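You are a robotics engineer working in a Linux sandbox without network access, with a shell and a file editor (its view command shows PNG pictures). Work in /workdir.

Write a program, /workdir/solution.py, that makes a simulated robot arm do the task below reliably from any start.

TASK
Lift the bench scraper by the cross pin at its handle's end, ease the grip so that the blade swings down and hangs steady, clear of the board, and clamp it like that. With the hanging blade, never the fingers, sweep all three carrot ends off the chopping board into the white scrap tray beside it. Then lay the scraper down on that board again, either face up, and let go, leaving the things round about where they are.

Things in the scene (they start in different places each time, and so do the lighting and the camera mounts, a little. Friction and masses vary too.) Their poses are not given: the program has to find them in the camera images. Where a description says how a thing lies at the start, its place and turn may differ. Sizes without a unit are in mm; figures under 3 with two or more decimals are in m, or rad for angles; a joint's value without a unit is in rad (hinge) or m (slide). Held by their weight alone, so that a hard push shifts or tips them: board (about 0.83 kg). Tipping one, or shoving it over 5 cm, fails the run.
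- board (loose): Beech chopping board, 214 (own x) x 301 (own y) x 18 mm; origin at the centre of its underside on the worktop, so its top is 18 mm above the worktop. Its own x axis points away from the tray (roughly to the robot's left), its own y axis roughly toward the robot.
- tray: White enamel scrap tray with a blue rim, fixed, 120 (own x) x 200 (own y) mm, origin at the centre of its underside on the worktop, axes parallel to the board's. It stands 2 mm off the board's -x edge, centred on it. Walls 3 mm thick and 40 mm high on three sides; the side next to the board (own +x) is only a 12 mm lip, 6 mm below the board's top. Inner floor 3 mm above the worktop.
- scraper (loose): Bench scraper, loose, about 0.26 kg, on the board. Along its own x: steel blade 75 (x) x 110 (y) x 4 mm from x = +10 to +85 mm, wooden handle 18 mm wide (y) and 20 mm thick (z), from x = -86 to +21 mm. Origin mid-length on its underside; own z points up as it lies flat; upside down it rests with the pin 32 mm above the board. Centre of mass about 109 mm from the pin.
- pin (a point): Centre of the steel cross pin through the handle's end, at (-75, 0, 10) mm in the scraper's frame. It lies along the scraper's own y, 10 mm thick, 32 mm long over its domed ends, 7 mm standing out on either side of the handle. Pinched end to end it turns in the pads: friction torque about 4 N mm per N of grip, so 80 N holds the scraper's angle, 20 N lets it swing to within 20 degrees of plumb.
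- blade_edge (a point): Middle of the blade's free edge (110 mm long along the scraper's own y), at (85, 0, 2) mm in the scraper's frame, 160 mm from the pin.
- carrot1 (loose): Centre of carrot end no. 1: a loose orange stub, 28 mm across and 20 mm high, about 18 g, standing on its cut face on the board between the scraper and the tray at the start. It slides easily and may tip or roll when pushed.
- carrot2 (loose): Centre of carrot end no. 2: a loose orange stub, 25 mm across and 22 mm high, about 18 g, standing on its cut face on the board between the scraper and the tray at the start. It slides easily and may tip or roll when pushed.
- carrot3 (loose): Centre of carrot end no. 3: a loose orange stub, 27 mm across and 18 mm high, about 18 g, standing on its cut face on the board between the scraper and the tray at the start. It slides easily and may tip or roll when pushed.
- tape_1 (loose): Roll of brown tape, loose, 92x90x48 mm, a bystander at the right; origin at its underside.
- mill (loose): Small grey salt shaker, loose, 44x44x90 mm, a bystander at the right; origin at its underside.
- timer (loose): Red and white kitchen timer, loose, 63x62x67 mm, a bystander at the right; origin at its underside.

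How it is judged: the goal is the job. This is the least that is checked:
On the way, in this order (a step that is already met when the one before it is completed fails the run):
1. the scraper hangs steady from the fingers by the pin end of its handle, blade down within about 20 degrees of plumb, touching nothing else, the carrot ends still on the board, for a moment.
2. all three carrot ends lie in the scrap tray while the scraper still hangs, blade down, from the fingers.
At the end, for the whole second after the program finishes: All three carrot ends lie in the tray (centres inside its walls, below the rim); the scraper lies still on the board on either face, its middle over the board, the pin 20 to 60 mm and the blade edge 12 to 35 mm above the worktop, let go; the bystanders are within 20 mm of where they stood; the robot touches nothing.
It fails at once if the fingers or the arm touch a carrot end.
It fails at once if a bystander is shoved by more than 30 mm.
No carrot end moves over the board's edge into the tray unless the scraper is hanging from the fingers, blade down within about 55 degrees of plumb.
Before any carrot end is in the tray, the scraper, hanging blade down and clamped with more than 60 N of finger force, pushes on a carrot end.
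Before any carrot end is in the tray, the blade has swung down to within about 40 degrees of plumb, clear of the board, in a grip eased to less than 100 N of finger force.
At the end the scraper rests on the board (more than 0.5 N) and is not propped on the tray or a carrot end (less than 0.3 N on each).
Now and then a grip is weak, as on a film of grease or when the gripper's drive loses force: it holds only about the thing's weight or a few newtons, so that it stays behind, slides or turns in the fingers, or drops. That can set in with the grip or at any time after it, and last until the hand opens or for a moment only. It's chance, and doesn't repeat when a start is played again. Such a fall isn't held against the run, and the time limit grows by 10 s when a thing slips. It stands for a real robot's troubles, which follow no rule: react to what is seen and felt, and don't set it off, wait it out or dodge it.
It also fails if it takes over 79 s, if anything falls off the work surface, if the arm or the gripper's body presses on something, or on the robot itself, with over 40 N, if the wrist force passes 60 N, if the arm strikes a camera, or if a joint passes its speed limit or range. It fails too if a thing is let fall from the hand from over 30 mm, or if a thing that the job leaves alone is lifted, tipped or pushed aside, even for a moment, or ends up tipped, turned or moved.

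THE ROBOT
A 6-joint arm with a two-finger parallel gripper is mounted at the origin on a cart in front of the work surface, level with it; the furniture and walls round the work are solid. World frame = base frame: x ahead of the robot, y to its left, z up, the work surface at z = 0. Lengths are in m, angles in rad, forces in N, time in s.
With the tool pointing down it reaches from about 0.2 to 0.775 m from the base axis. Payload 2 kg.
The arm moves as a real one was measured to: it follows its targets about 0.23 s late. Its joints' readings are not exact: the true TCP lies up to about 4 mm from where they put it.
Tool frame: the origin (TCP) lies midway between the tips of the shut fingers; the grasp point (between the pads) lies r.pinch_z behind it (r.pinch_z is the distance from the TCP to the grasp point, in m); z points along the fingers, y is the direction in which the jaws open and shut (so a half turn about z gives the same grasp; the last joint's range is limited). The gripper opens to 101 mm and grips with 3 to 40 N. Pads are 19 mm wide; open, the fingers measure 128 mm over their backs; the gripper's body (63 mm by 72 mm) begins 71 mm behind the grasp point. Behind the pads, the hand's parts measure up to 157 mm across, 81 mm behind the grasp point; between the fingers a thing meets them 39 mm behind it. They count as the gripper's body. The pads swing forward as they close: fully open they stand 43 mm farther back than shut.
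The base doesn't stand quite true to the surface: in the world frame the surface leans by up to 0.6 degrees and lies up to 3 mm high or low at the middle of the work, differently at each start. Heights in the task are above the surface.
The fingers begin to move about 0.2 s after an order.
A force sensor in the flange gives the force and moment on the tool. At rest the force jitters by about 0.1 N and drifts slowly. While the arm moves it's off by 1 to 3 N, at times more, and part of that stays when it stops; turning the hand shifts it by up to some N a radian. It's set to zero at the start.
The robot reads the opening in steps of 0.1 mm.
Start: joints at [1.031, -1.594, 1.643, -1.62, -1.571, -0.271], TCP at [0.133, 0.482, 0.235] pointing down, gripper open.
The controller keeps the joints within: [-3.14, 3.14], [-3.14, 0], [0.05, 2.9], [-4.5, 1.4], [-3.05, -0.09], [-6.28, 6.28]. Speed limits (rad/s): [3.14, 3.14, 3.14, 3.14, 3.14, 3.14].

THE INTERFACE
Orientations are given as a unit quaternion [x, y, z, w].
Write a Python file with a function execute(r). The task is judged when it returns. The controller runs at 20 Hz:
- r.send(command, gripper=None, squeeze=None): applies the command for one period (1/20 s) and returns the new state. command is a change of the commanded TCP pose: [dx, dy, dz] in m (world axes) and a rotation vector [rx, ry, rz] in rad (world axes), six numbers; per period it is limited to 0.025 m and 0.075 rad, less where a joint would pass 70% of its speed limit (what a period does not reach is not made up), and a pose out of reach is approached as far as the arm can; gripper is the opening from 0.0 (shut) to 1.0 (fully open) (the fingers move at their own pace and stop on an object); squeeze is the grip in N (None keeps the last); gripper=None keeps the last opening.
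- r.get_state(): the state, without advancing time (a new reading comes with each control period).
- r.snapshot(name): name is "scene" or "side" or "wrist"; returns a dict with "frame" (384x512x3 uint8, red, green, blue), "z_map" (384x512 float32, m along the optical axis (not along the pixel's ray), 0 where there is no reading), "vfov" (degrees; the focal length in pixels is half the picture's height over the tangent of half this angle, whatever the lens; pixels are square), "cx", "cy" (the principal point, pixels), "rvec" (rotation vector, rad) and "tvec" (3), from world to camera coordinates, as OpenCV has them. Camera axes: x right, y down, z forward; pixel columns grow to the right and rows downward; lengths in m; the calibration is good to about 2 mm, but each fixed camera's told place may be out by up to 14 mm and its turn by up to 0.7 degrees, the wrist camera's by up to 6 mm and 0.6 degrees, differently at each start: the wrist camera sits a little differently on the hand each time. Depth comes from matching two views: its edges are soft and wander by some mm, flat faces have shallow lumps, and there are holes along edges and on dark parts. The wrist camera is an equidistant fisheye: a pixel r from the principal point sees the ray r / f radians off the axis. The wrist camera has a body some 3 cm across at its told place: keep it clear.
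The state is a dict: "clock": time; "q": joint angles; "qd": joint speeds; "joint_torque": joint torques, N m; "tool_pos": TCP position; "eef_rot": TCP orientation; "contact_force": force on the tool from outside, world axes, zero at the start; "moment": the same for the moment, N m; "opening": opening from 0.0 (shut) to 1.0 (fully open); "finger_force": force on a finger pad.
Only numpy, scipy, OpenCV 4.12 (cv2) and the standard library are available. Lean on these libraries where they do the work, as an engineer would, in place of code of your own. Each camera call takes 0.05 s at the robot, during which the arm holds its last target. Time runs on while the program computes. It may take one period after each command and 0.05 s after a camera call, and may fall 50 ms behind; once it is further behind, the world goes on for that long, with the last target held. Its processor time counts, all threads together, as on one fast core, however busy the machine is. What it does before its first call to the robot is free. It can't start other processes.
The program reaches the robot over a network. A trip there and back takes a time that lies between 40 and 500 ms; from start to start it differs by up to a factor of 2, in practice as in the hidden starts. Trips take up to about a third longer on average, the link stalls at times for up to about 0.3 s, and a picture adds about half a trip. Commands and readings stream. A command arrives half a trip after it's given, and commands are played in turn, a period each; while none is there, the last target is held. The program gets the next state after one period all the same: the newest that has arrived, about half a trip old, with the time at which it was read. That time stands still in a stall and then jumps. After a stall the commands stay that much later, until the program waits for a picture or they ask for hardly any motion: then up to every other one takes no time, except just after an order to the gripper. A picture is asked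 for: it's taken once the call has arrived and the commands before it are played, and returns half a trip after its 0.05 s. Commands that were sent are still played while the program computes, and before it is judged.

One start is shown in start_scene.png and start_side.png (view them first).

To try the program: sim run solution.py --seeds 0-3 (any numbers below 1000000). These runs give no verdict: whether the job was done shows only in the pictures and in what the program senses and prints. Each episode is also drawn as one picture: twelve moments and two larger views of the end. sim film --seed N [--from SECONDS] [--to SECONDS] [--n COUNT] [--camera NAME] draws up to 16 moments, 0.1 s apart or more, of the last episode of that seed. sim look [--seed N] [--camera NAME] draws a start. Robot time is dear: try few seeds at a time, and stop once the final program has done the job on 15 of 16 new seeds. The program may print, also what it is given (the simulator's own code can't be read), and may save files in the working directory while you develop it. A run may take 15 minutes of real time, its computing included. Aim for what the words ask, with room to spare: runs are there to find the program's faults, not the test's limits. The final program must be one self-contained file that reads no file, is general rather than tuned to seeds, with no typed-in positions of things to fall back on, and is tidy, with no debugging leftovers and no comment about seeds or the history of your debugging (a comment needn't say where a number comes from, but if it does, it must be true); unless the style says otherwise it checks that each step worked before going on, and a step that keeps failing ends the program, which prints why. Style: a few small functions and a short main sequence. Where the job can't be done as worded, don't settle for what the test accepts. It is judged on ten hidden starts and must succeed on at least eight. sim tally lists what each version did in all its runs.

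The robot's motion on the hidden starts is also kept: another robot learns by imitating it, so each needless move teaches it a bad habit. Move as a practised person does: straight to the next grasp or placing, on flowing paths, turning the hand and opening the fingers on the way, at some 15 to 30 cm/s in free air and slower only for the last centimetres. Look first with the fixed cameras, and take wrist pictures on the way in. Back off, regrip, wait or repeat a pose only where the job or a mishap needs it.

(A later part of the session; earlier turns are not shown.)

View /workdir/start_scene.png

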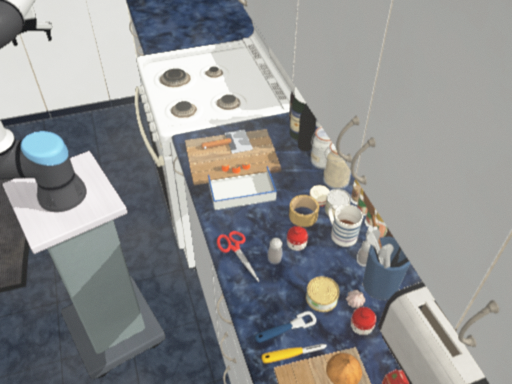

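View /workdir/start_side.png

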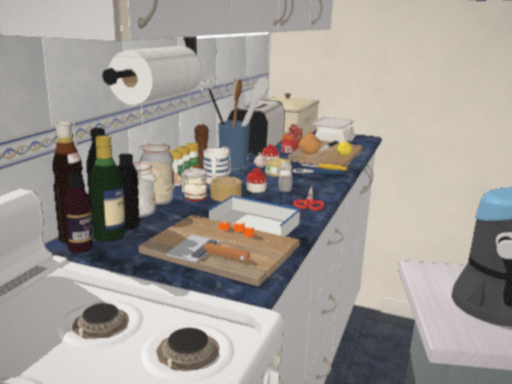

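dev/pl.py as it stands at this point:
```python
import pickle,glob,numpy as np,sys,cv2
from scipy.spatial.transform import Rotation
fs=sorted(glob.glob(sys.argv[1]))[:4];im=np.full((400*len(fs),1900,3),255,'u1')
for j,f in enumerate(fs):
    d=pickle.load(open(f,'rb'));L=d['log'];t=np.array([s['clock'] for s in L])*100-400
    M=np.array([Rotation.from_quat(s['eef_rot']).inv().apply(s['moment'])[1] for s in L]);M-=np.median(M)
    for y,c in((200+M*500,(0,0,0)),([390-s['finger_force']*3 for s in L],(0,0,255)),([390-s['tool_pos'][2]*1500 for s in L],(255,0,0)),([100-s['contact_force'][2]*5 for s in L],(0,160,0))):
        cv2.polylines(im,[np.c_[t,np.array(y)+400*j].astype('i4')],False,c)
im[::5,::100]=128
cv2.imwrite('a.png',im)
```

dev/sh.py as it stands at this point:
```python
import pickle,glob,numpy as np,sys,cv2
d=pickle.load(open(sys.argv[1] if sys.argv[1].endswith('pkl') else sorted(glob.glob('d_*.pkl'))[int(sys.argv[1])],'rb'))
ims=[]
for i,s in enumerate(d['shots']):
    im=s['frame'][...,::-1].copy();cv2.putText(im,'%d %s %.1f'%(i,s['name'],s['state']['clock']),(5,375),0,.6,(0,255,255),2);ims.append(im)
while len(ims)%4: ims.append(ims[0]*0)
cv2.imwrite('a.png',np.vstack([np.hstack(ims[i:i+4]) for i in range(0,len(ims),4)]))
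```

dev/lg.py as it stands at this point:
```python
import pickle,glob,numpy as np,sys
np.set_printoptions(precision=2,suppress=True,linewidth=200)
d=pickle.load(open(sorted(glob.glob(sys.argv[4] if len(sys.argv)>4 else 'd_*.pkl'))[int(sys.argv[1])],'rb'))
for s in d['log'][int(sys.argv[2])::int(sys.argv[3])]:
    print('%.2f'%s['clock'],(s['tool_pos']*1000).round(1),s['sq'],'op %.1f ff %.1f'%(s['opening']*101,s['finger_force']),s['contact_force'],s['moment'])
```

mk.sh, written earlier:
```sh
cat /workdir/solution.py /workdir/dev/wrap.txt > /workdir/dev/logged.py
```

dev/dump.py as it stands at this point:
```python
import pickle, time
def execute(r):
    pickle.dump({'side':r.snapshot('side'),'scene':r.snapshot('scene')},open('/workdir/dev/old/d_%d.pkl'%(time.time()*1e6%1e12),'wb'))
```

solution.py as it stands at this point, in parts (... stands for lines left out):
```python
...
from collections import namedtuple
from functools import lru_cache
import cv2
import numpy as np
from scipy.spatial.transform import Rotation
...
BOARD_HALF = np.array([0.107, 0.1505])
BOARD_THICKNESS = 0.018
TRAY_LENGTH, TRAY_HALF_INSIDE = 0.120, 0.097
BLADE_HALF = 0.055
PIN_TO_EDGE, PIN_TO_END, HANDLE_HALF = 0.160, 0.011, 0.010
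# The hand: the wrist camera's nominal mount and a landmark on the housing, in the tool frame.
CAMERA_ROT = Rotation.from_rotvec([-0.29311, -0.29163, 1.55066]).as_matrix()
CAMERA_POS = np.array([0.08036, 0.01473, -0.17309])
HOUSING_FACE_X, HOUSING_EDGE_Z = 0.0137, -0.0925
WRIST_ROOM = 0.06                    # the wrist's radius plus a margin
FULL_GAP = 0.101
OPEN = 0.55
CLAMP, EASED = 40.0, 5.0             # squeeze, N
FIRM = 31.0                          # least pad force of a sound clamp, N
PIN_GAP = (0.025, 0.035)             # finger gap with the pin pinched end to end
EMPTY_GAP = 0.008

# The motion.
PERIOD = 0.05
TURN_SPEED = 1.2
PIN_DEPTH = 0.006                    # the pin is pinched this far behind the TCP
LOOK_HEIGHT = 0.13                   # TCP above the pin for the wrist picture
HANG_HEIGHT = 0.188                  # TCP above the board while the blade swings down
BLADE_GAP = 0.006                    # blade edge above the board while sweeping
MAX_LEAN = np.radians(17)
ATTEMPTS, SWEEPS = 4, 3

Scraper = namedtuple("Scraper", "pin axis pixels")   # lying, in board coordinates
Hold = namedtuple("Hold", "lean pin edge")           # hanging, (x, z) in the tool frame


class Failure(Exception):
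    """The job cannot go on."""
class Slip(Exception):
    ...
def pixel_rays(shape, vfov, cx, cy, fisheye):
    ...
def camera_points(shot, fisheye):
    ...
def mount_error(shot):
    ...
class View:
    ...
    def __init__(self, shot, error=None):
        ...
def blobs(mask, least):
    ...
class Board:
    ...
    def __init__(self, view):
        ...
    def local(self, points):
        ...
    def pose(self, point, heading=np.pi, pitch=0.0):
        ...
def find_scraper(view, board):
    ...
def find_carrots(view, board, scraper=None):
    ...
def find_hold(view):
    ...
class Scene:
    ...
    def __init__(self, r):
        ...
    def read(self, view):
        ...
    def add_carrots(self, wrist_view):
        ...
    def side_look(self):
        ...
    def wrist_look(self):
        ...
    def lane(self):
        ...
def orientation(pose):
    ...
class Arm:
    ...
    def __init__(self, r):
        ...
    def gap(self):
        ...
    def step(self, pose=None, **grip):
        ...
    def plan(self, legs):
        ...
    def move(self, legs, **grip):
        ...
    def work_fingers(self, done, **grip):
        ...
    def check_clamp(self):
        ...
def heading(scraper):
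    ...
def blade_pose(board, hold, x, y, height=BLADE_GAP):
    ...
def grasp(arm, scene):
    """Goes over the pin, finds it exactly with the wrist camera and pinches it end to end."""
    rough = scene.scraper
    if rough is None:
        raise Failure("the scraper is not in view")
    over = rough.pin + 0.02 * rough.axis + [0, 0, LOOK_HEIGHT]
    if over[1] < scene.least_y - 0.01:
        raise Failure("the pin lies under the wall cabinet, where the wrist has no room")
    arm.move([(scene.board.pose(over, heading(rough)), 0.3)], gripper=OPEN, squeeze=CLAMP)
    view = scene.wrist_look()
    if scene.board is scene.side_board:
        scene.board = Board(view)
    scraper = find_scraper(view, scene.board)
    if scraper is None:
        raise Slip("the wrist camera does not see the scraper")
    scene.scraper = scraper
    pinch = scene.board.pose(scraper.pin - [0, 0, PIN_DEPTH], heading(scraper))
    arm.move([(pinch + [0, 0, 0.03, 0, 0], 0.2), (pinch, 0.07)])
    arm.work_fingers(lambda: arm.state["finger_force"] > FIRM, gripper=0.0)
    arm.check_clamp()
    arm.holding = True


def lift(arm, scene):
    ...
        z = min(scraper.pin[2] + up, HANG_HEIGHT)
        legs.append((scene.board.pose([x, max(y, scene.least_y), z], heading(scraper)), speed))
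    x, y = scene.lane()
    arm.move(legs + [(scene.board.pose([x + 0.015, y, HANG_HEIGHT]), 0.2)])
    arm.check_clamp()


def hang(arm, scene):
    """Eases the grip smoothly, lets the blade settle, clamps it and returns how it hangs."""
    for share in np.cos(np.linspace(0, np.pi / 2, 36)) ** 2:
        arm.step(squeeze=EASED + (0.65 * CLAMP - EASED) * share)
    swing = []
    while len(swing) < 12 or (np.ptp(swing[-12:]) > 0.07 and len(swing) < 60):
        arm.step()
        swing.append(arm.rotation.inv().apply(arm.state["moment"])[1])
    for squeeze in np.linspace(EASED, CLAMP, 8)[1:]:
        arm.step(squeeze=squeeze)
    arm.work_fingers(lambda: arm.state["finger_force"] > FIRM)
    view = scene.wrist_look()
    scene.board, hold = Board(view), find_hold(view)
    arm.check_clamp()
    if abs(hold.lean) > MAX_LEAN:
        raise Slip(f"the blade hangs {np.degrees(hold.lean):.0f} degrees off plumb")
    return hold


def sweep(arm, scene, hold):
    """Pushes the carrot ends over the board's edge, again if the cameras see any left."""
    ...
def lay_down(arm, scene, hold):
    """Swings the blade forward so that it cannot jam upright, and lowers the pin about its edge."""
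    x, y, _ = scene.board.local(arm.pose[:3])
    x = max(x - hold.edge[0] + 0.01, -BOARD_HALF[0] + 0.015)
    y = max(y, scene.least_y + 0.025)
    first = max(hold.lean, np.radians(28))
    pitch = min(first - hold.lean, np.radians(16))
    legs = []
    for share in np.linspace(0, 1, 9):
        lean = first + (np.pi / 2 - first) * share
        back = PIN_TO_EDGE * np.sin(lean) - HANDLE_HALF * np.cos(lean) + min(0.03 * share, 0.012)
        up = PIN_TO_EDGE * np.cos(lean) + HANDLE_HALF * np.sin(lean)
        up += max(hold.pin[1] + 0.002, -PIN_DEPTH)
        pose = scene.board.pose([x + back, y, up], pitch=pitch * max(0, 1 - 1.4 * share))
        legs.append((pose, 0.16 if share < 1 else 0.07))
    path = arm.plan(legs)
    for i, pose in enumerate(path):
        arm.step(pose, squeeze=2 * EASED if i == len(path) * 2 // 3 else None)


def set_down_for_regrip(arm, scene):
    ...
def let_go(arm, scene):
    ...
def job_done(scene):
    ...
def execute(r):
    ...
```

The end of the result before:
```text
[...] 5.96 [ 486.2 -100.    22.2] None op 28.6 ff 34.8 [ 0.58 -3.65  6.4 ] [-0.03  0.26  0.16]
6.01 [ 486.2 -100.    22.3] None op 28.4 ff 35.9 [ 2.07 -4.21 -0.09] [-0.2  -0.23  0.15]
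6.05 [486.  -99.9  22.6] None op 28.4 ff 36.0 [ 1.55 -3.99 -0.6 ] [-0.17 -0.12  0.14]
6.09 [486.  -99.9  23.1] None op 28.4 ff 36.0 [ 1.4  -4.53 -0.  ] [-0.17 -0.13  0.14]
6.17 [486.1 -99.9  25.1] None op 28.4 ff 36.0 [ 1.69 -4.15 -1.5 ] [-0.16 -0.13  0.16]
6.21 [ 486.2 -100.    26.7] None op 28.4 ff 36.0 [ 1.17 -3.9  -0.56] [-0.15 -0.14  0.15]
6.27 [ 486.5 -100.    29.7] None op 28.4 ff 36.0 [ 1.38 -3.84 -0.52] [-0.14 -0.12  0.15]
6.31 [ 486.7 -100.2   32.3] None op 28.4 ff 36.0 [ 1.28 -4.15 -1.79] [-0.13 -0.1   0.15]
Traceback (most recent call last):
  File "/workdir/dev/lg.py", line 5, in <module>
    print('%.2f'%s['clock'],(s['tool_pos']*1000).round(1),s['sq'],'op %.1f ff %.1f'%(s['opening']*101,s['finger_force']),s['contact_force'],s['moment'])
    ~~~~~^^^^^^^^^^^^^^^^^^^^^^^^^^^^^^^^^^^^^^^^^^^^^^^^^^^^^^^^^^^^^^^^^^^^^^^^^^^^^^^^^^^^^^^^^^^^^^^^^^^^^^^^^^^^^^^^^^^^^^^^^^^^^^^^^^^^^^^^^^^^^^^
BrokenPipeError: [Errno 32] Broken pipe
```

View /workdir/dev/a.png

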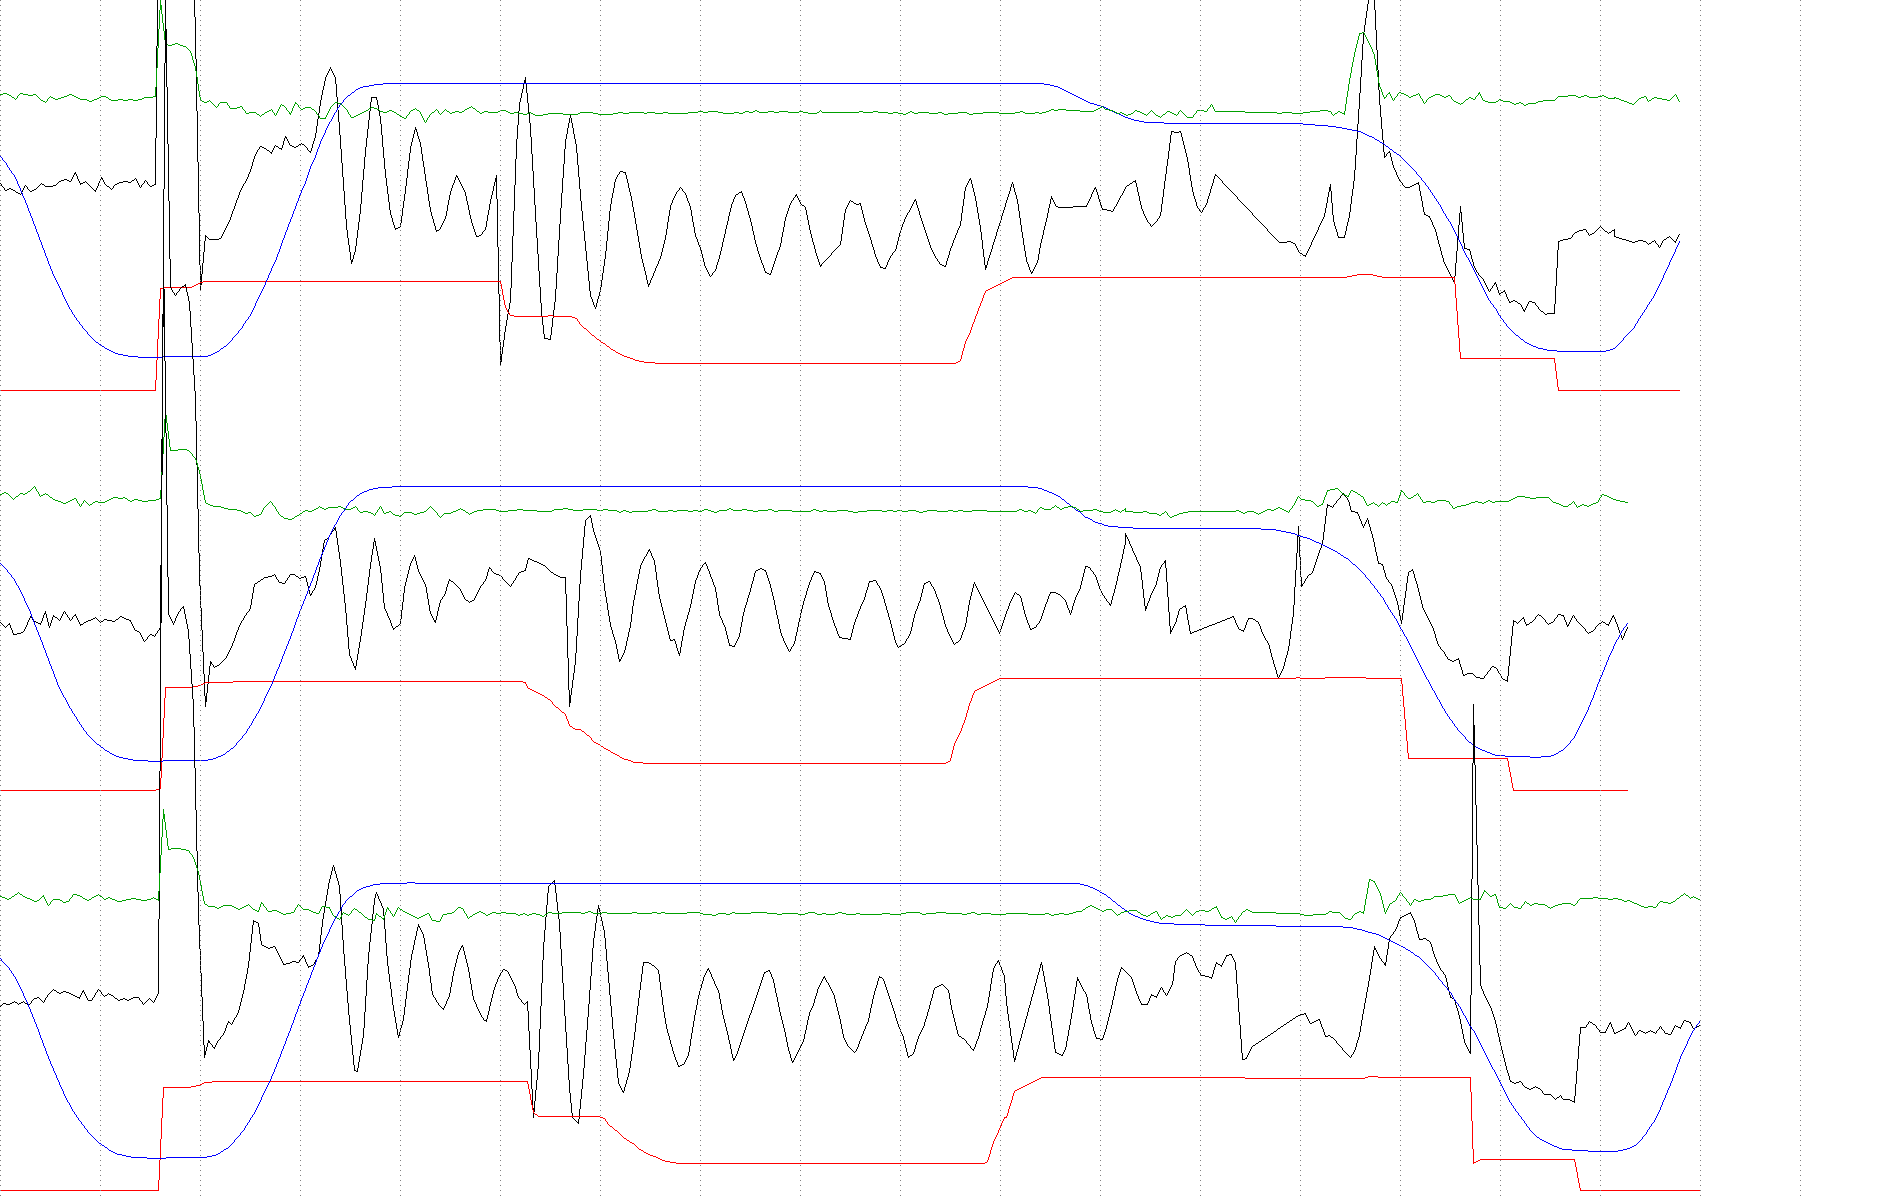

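```bash
cd /workdir; python3 - <<'E'
s=open('solution.py').read()
def rep(a,b):
    global s
    assert s.count(a)==1,a
    s=s.replace(a,b)
a=s.index('def hang(');b=s.index('    view = scene.wrist_look()\n    scene.board, hold')
s=s[:a]+'''def hang(arm, scene):
    """Eases the grip so that the blade swings down, clamps it, and returns how it hangs at rest."""
    easing = EASED + (0.65 * CLAMP - EASED) * np.cos(np.linspace(0, np.pi / 2, 30)) ** 2
    for squeeze in np.r_[easing, np.full(6, EASED), np.linspace(EASED, CLAMP, 8)]:
        arm.step(squeeze=squeeze)
    arm.work_fingers(lambda: arm.state["finger_force"] > FIRM)
    arm.check_clamp()
    swing = {}
    for _ in range(80):
        arm.step()
        swing[arm.state["clock"]] = arm.rotation.inv().apply(arm.state["moment"])[1]
        if len(swing) >= 10 and np.std(list(swing.values())[-10:]) < STEADY:
            break
    else:
        raise Slip("the blade does not come to rest")
'''+s[b:]
rep('''MAX_LEAN = np.radians(17)
''','''MAX_LEAN = np.radians(17)
STEADY = 0.018                       # spread of the wrist moment once the blade is still, N m
''')
rep("PIN_DEPTH = 0.006 ","PIN_DEPTH = 0.0065")
rep('''    first = max(hold.lean, np.radians(28))
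    pitch = min(first - hold.lean, np.radians(16))
    legs = []
    for share in np.linspace(0, 1, 9):
''','''    first = max(hold.lean, np.radians(15))
    pitch = np.clip(np.radians(26) - hold.lean, 0, np.radians(20))
    legs = []
    for share in np.linspace(0, 1, 11):
''')
rep("min(0.03 * share, 0.012)","min(0.04 * share, 0.015)")
rep("pitch=pitch * max(0, 1 - 1.4 * share))","pitch=pitch * np.clip(1.25 - 1.6 * share, 0, 1))")
rep("0.16 if share < 1 else 0.07","0.16 if 0 < share < 1 else 0.1")
open('solution.py','w').write(s)
E
sh dev/mk.sh; sim run dev/logged.py --seeds 8-11 | grep -v drawn; cd dev; python3 pl.py 'd_*'
```

View /workdir/dev/a.png

```text
seed 8: ran (21.11 s, 0.15 s of it while the program computed)
  peaks (forces smoothed over 0.04 s; joint_speed as a share of its limit): {'wrist_N': 10.63, 'joint_speed': 0.34}
  printed:
    grasp    0.3-5.8 Fz -1.9..10.3 gap 28.7 ff 34 pin [ 71.5 100.9  10.2] head -95 lane [-40.2   6.1] least -25
    lift     5.8-8.8 Fz -4.7..10.7 gap 28.4 ff 36
    hang     8.8-12.8 Fz -3.1..-2.4 gap 28.3 ff 37 lean 11.0 pin [-3.7 -5.3]
    sweep    12.8-15.3 Fz -3.5..-1.7 gap 28.3 ff 37 lean 7.9 pin [-3.8 -5.2] left 0 tray 1
    lay_down 15.3-17.9 Fz -4.5..1.1 gap 30.3 ff 11
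    let_go   17.9-19.8 Fz -1.2..1.1 gap 55.6 ff 0 pin [85.6  5.   9.1] head 179 left 0 tray 1
    Done: the carrot ends are in the tray and the scraper lies on the board.
    /workdir/dev/d_218203570.pkl
seed 9: ran (20.43 s, 0.08 s of it while the program computed)
  peaks (forces smoothed over 0.04 s; joint_speed as a share of its limit): {'wrist_N': 11.94, 'joint_speed': 0.35}
  printed:
    grasp    0.1-5.1 Fz -1.7..19.6 gap 28.7 ff 34 pin [ 62.1 131.9   9.7] head -99 lane [-24.2   5.2] least -34
    lift     5.1-8.1 Fz -4.5..11.7 gap 28.4 ff 36
    hang     8.1-12.4 Fz -3.4..-2.6 gap 28.3 ff 37 lean 10.3 pin [-3.7 -5. ]
    sweep    12.4-14.8 Fz -3.6..-1.9 gap 28.3 ff 37 lean 7.3 pin [-3.6 -5.1] left 0 tray 1
    lay_down 14.8-17.4 Fz -3.7..1.4 gap 30.3 ff 10
    let_go   17.4-19.1 Fz -1.3..0.8 gap 55.6 ff 0 pin [84.   2.3  9.8] head 179 left 0 tray 1
    Done: the carrot ends are in the tray and the scraper lies on the board.
    /workdir/dev/d_218206108.pkl
seed 10: ran (21.54 s, 0.16 s of it while the program computed)
  peaks (forces smoothed over 0.04 s; joint_speed as a share of its limit): {'wrist_N': 10.57, 'joint_speed': 0.36}
  printed:
    grasp    0.2-5.7 Fz -2.4..10.2 gap 28.7 ff 34 pin [44.2 95.   9.8] head -85 lane [-22.5  -1.4] least -23
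    lift     5.7-8.9 Fz -4.7..10.4 gap 28.4 ff 36
    hang     8.9-13.2 Fz -3.8..-2.8 gap 28.3 ff 37 lean 10.8 pin [-1.7 -5.6]
    sweep    13.2-15.8 Fz -4.6..-2.4 gap 28.3 ff 37 lean 5.9 pin [-1.9 -5.3] left 0 tray 1
    lay_down 15.8-18.4 Fz -3.8..2.2 gap 30.3 ff 11
    let_go   18.4-20.1 Fz -1.8..2.0 gap 55.6 ff 0 pin [85.1 -0.9  8. ] head -179 left 0 tray 1
    Done: the carrot ends are in the tray and the scraper lies on the board.
    /workdir/dev/d_218204405.pkl
seed 11: ran (21.59 s, 0.12 s of it while the program computed)
  peaks (forces smoothed over 0.04 s; joint_speed as a share of its limit): {'wrist_N': 12.46, 'joint_speed': 0.35}
  printed:
    grasp    0.1-5.6 Fz -2.1..14.1 gap 28.7 ff 34 pin [ 67.1 129.1  10. ] head -103 lane [-21.7   3.6] least -15
    lift     5.6-8.5 Fz -4.1..12.7 gap 28.1 ff 39
    hang     8.5-13.0 Fz -3.0..-1.6 gap 28.1 ff 37 lean 7.7 pin [-3.  -3.2]
    sweep    13.0-15.7 Fz -3.3..-1.5 gap 28.1 ff 37 lean 3.4 pin [-3.1 -3.3] left 0 tray 1
    lay_down 15.7-18.4 Fz -3.2..1.7 gap 30.2 ff 11
    let_go   18.4-20.2 Fz -1.3..1.0 gap 55.6 ff 0 pin [80.4  6.2  9.6] head -177 left 0 tray 1
    Done: the carrot ends are in the tray and the scraper lies on the board.
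    /workdir/dev/d_218213878.pkl
4 run
```

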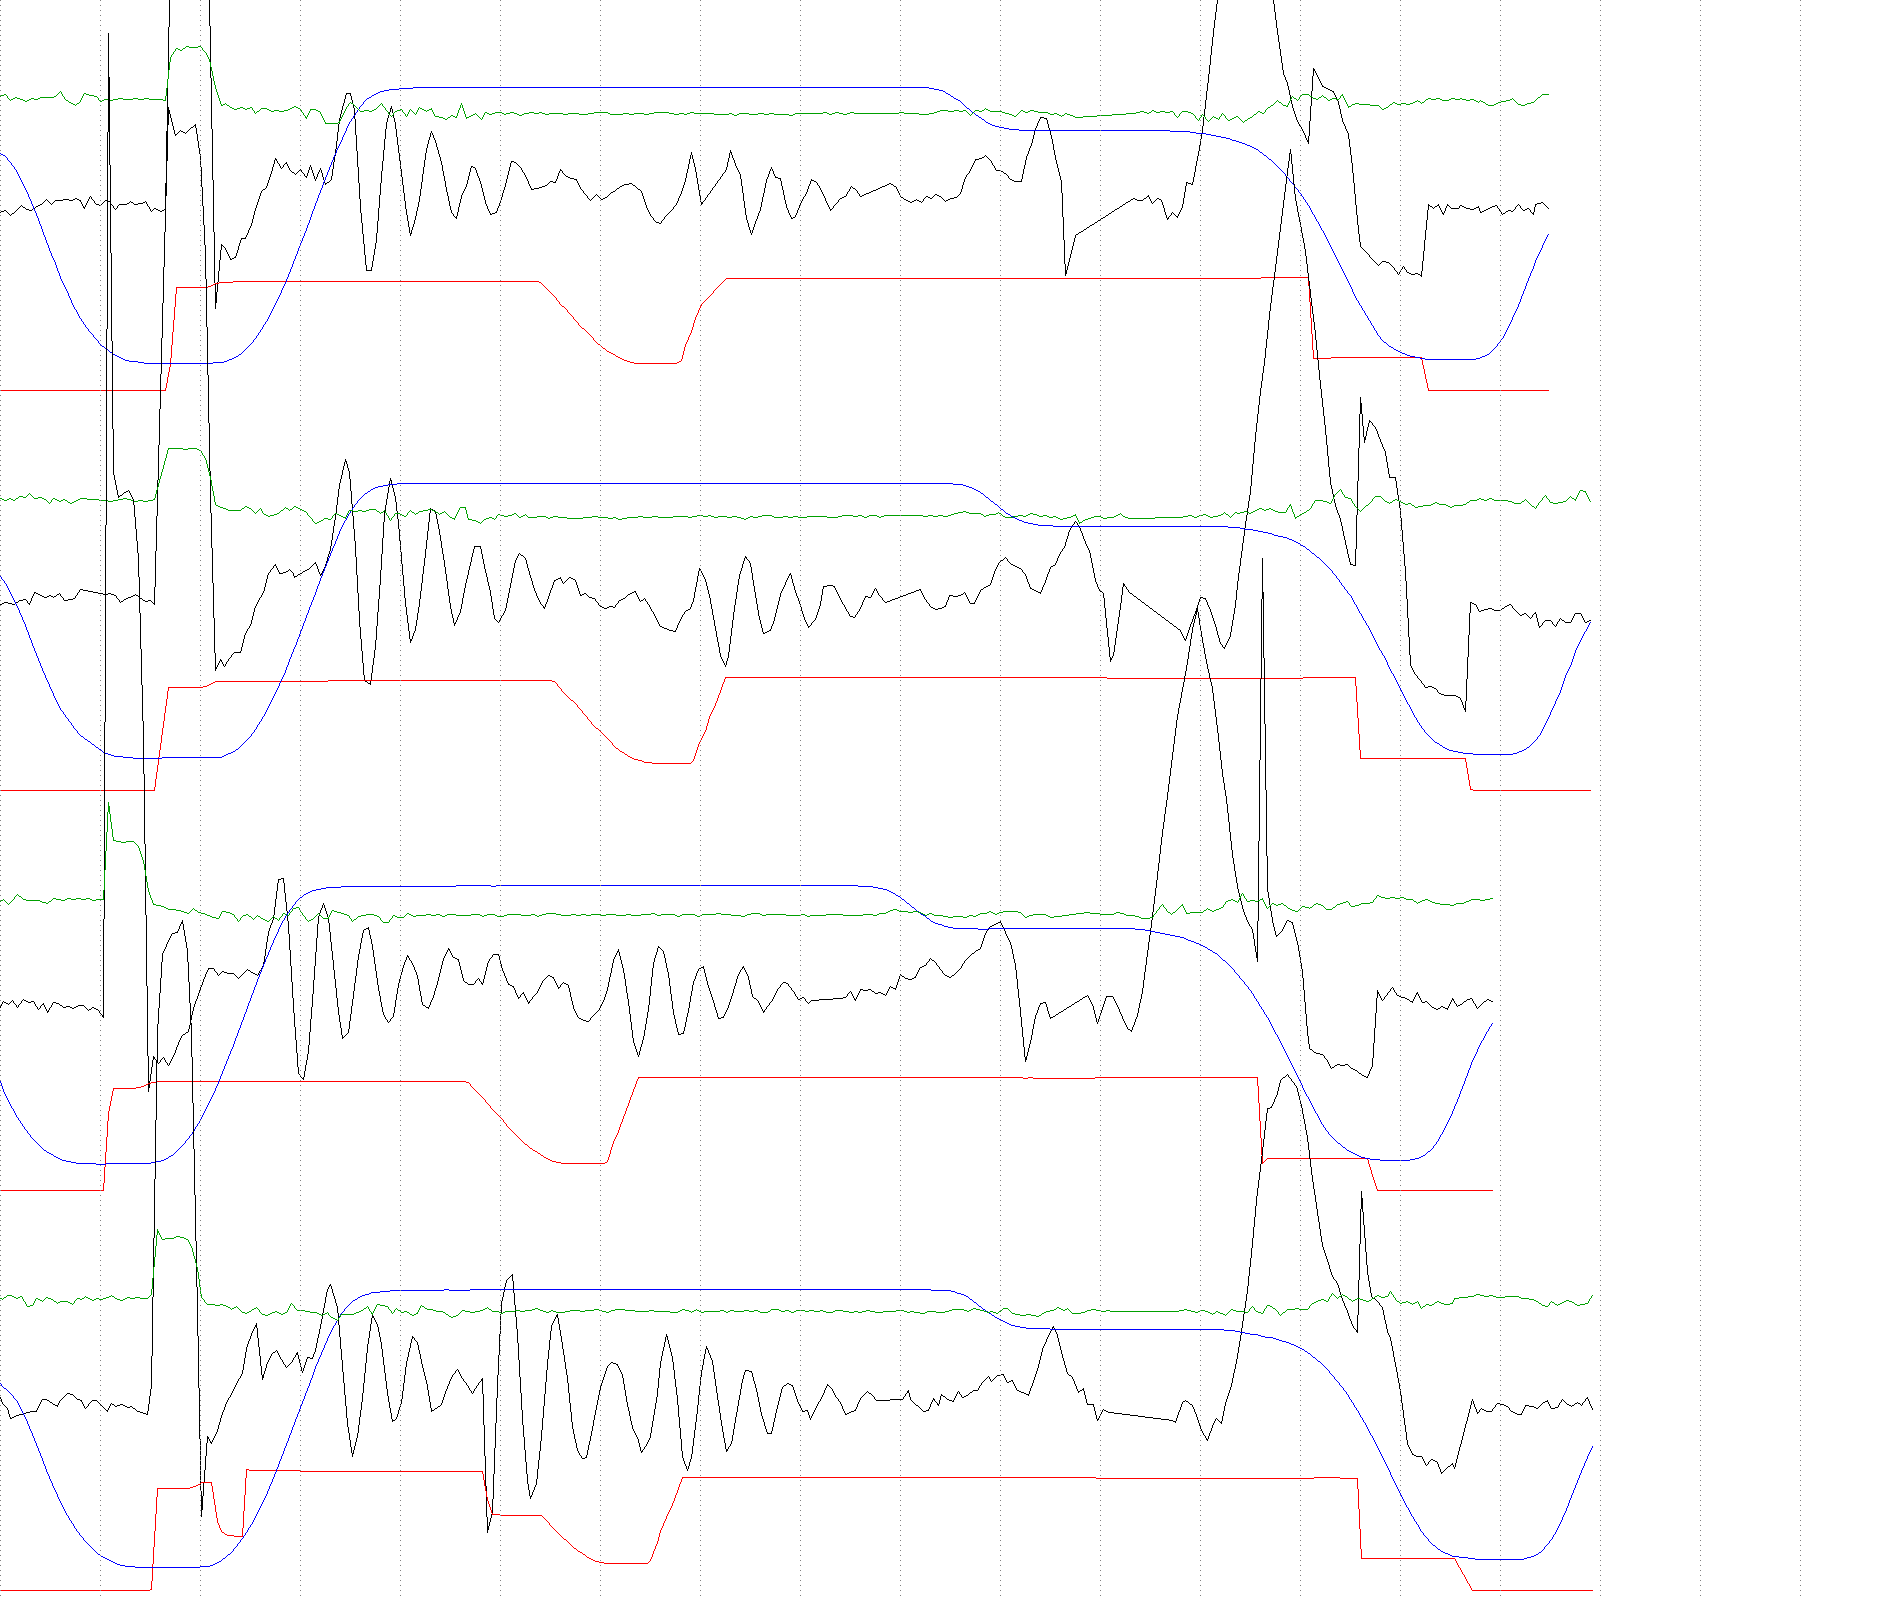

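```bash
cd /workdir; sed -i 's/CLAMP, EASED = 40.0, 5.0 /CLAMP, EASED = 40.0, 4.0 /; s/squeeze=2 \* EASED if/squeeze=CLAMP \/ 4 if/' solution.py; cd dev; mkdir -p r2; mv d_*.pkl r2; python3 - <<'E'
s=open('wrap.txt').read()
s=s.replace("        x=s.r.send(","""        if FAULT and getattr(s,'ph',None)==FAULT[1] and not hasattr(s,'t0'): s.t0=len(s.d['log'])+FAULT[2]
        k=len(s.d['log'])-getattr(s,'t0',1e9)
        if k>=0 and not getattr(s,'over',0):
            if gripper is not None and gripper>.3: s.over=1
            elif FAULT[0]=='weak': squeeze=3.
            elif k==0: gripper=.36
            elif k==6: gripper=0.
        x=s.r.send(""").replace("o=None\n","o=None; R.ph=n\n").replace("import pickle, time","import pickle, time\nFAULT=None")
open('wrap.txt','w').write(s)
E
cat > fault.sh <<'E'
# kind phase step seed
cd /workdir; f=dev/f_$4.py; cat solution.py dev/wrap.txt | sed "s/^FAULT=None/FAULT=('$1','$2',$3)/" > $f; echo "== $*"; sim run $f --seeds $4 | grep -v '^1 run'
E
sh fault.sh drop lift 16 12; sh fault.sh weak lift 30 13; sh fault.sh drop hang 30 14; sh fault.sh drop sweep 16 15
```

```text
== drop lift 16 12
seed 12: ran (29.53 s, 0.18 s of it while the program computed)
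  peaks (forces smoothed over 0.04 s; joint_speed as a share of its limit): {'wrist_N': 11.29, 'joint_speed': 0.35}
  printed:
    grasp    0.2-5.6 Fz -3.3..12.1 gap 28.7 ff 34 pin [70.8 92.4  9.8] head -103 lane [-21.2   5.3] least -25
    lift     5.6-7.2 Fz -3.1..11.0 gap 5.9 ff 0
    Mishap: the scraper slid out of the fingers.
    let_go   7.2-8.7 Fz -0.5..1.5 gap 55.6 ff 0 pin [70.3 86.7  7.7] head -101 left 179 tray 0
    grasp    8.7-11.9 Fz -0.7..12.1 gap 28.7 ff 34 pin [71.1 90.2  9.7] head -103 lane [-22.1   6.2] least -25
    lift     11.9-14.8 Fz -3.4..11.1 gap 28.4 ff 36
    hang     14.8-18.8 Fz -2.7..-1.7 gap 28.3 ff 37 lean 10.9 pin [-2.6 -4.6]
    sweep    18.8-23.8 Fz -3.0..-1.0 gap 28.3 ff 37 lean 7.7 pin [-2.7 -4.7] left 0 tray 1
    lay_down 23.8-26.4 Fz -3.5..2.3 gap 30.3 ff 10
    let_go   26.4-28.1 Fz -1.9..0.9 gap 55.6 ff 0 pin [86.  -9.6  7. ] head 178 left 0 tray 1
    Done: the carrot ends are in the tray and the scraper lies on the board.
    /workdir/dev/d_218429821.pkl
seed 12 drawn, picture: /workdir/pics/film_33_12.png
== weak lift 30 13
seed 13: ran (10.68 s, 0.12 s of it while the program computed)
  peaks (forces smoothed over 0.04 s; joint_speed as a share of its limit): {'wrist_N': 11.96, 'joint_speed': 0.34}
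  printed:
    grasp    0.2-5.4 Fz -2.6..21.2 gap 28.7 ff 34 pin [ 69.6 131.    9.9] head -106 lane [-25.    4.8] least -31
    lift     5.4-7.5 Fz -3.9..12.0 gap 1.2 ff 0
    Mishap: the scraper slid out of the fingers.
    let_go   7.5-9.3 Fz -0.5..1.8 gap 55.6 ff 0 left 196 tray 0
    grasp    9.3-9.3 Fz 0.0..0.0 gap 55.6 ff 0 lane [-23.1   4.8] least -31
    Stopped: the scraper is not in view.
    /workdir/dev/d_218517083.pkl
seed 13 drawn, picture: /workdir/pics/film_34_13.png
== drop hang 30 14
seed 14: ran (30.46 s, 0.11 s of it while the program computed)
  peaks (forces smoothed over 0.04 s; joint_speed as a share of its limit): {'wrist_N': 12.11, 'joint_speed': 0.35}
  printed:
    grasp    0.2-5.5 Fz -2.9..11.8 gap 28.7 ff 34 pin [51.9 91.9  9.3] head -82 lane [-26.8   1.8] least -33
    lift     5.5-8.7 Fz -4.7..11.7 gap 28.4 ff 36
    hang     8.7-11.1 Fz -3.1..0.5 gap 4.8 ff 0
    Mishap: the scraper slid out of the fingers.
    let_go   11.1-12.5 Fz -0.2..0.4 gap 55.6 ff 0 pin [123.8  31.9   4.4] head -180 left 210 tray 0
    grasp    12.5-15.9 Fz -1.3..10.2 gap 28.6 ff 35 pin [122.3  36.2   8.9] head -176 lane [-27.3   3.7] least -33
    lift     15.9-18.0 Fz -3.9..9.0 gap 28.4 ff 36
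    hang     18.0-22.4 Fz -3.3..-2.4 gap 28.3 ff 37 lean 11.8 pin [-2.4 -4.7]
    sweep    22.4-24.8 Fz -3.8..-1.6 gap 28.3 ff 37 lean 8.3 pin [-2.1 -4.9] left 0 tray 1
    lay_down 24.8-27.4 Fz -4.0..1.4 gap 30.3 ff 10
    let_go   27.4-29.1 Fz -1.6..1.1 gap 55.6 ff 0 pin [81.6  2.1  7.8] head 177 left 0 tray 1
    Done: the carrot ends are in the tray and the scraper lies on the board.
    /workdir/dev/d_218689941.pkl
seed 14 drawn, picture: /workdir/pics/film_35_14.png
== drop sweep 16 15
seed 15: ran (35.24 s, 0.05 s of it while the program computed)
  peaks (forces smoothed over 0.04 s; joint_speed as a share of its limit): {'wrist_N': 11.25, 'joint_speed': 0.35}
  printed:
    grasp    0.2-5.5 Fz -2.0..12.4 gap 28.7 ff 34 pin [66.  88.4  9.6] head -95 lane [-30.    0.9] least -34
    lift     5.5-8.5 Fz -4.0..11.3 gap 28.4 ff 36
    hang     8.5-13.1 Fz -3.5..-2.0 gap 28.3 ff 37 lean 9.0 pin [-2.6 -5.2]
    sweep    13.1-14.8 Fz -3.6..0.9 gap 5.9 ff 0 left 208 tray 0
    Mishap: the scraper slid out of the fingers.
    let_go   14.8-16.4 Fz -0.0..0.9 gap 55.6 ff 0 pin [119.5  -9.    6.8] head -180 left 220 tray 0
    grasp    16.4-20.1 Fz -1.5..12.3 gap 28.6 ff 35 pin [120.2  -3.7   8. ] head 179 lane [-31.5   1.2] least -34
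    lift     20.1-22.3 Fz -3.8..8.2 gap 28.4 ff 36
    hang     22.3-26.9 Fz -3.1..-1.6 gap 28.3 ff 37 lean 8.9 pin [ 2.8 -5.3]
    sweep    26.9-29.5 Fz -3.9..-1.3 gap 28.3 ff 37 lean 2.3 pin [ 3. -5.] left 0 tray 1
    lay_down 29.5-32.1 Fz -2.7..2.5 gap 30.3 ff 10
    let_go   32.1-33.9 Fz -0.8..2.0 gap 55.6 ff 0 pin [82.8 -7.1  7.8] head 180 left 0 tray 1
    Done: the carrot ends are in the tray and the scraper lies on the board.
    /workdir/dev/d_218921046.pkl
seed 15 drawn, picture: /workdir/pics/film_36_15.png
```

```bash
cd /workdir; sim film --seed 13 --from 6.5 --to 9 --n 16 --camera side; cd dev; python3 sh.py d_218429821.pkl; python3 lg.py 0 125 1 d_218517083.pkl | head -30
```

View /workdir/pics/film_34_13.png

View /workdir/dev/a.png

```text
picture: /workdir/pics/part_0_13.png
6.78 [486.3 -70.2 119.1] None op 28.1 ff 39.7 [ 4.88  0.88 -2.83] [ 0.06  0.09 -0.11]
6.78 [486.3 -70.2 119.1] None op 28.1 ff 39.7 [ 4.88  0.88 -2.83] [ 0.06  0.09 -0.11]
6.78 [486.3 -70.2 119.1] None op 28.1 ff 39.7 [ 4.88  0.88 -2.83] [ 0.06  0.09 -0.11]
6.94 [497.3 -78.  146.9] None op 28.1 ff 39.6 [ 1.78  3.   -3.19] [ 0.04  0.06 -0.1 ]
6.99 [500.4 -80.3 154.2] 3.0 op 28.1 ff 39.6 [ 4.18  0.21 -1.96] [ 0.06  0.08 -0.1 ]
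7.04 [502.6 -81.9 159.6] 3.0 op 28.1 ff 39.6 [ 4.08 -0.31 -2.43] [ 0.09  0.13 -0.1 ]
7.10 [504.6 -83.4 164.7] 3.0 op 28.1 ff 39.6 [ 2.72  1.67 -3.93] [ 0.13  0.19 -0.1 ]
7.14 [506.3 -84.8 168.7] 3.0 op 28.1 ff 39.6 [ 2.91  2.32 -2.88] [ 0.12  0.15 -0.1 ]
7.19 [508.8 -86.8 173.8] 3.0 op 30.5 ff 5.8 [ 3.17  1.72 -1.39] [-0.17 -0.15 -0.1 ]
7.25 [512.1 -89.6 180.2] 3.0 op 29.8 ff 5.7 [ 2.35  2.02 -1.73] [-0.1  -0.25 -0.08]
7.30 [514.9 -92.2 185.4] 3.0 op 29.9 ff 4.3 [ 3.62  1.82 -1.94] [-0.12 -0.2  -0.11]
7.35 [517.6 -95.  190.1] 3.0 op 29.0 ff 0.6 [3.14 0.04 0.59] [-0.   -0.02 -0.09]
7.40 [520.1 -97.9 194.1] 3.0 op 19.1 ff 0.0 [3.46 1.29 1.57] [ 0.01 -0.03 -0.11]
7.44 [ 522.1 -100.5  196.9] 3.0 op 10.7 ff 0.0 [3.4  0.79 1.29] [ 0.   -0.02 -0.1 ]
7.49 [ 524.2 -103.6  199.5] 3.0 op 1.2 ff 0.0 [3.59 1.29 1.23] [ 0.   -0.03 -0.1 ]
7.54 [ 526.1 -106.9  201.4] None op 0.0 ff 0.0 [3.47 1.55 1.81] [-0.01 -0.01 -0.11]
7.60 [ 528.2 -110.7  202.9] None op -0.0 ff 0.0 [2.93 0.51 1.39] [ 0.01 -0.02 -0.11]
7.63 [ 529.3 -112.9  203.5] None op -0.0 ff 0.0 [2.72 0.7  0.5 ] [ 0.   -0.01 -0.11]
7.70 [ 531.4 -117.4  204.3] None op -0.0 ff 0.0 [ 4.69  1.31 -0.49] [-0.01 -0.01 -0.12]
7.74 [ 532.6 -120.2  204.7] None op -0.0 ff 0.0 [4.39 1.57 0.62] [-0.   -0.   -0.11]
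7.80 [ 534.3 -124.2  205. ] None op -0.0 ff 0.0 [4.04 2.11 1.21] [-0.02 -0.   -0.12]
7.84 [ 535.4 -126.8  205.1] None op -0.0 ff 0.0 [5.01 1.61 0.3 ] [-0.05 -0.03 -0.12]
7.89 [ 536.4 -129.3  205.3] None op -0.0 ff 0.0 [4.55 1.2  0.14] [-0.05 -0.02 -0.13]
7.93 [ 537.1 -130.8  205.3] None op -0.0 ff 0.0 [4.81 0.75 0.56] [-0.04 -0.03 -0.13]
7.99 [ 537.7 -132.3  205.3] None op 6.0 ff 0.0 [4.29 0.02 0.07] [-0.03 -0.02 -0.12]
8.03 [ 537.9 -132.9  205.4] None op 10.3 ff 0.0 [4.35 0.84 0.35] [-0.03 -0.02 -0.12]
8.09 [ 538.3 -133.8  205.4] None op 18.7 ff 0.0 [3.75 0.68 0.23] [-0.02 -0.   -0.12]
8.15 [ 538.5 -134.2  205.4] None op 26.1 ff 0.0 [4.12 1.21 0.48] [-0.01 -0.01 -0.12]
8.19 [ 538.5 -134.4  205.4] None op 31.4 ff 0.0 [4.1  1.17 0.59] [-0.01 -0.01 -0.12]
8.24 [ 538.6 -134.6  205.4] None op 37.7 ff 0.0 [3.85 0.79 0.24] [-0.01  0.02 -0.13]
```

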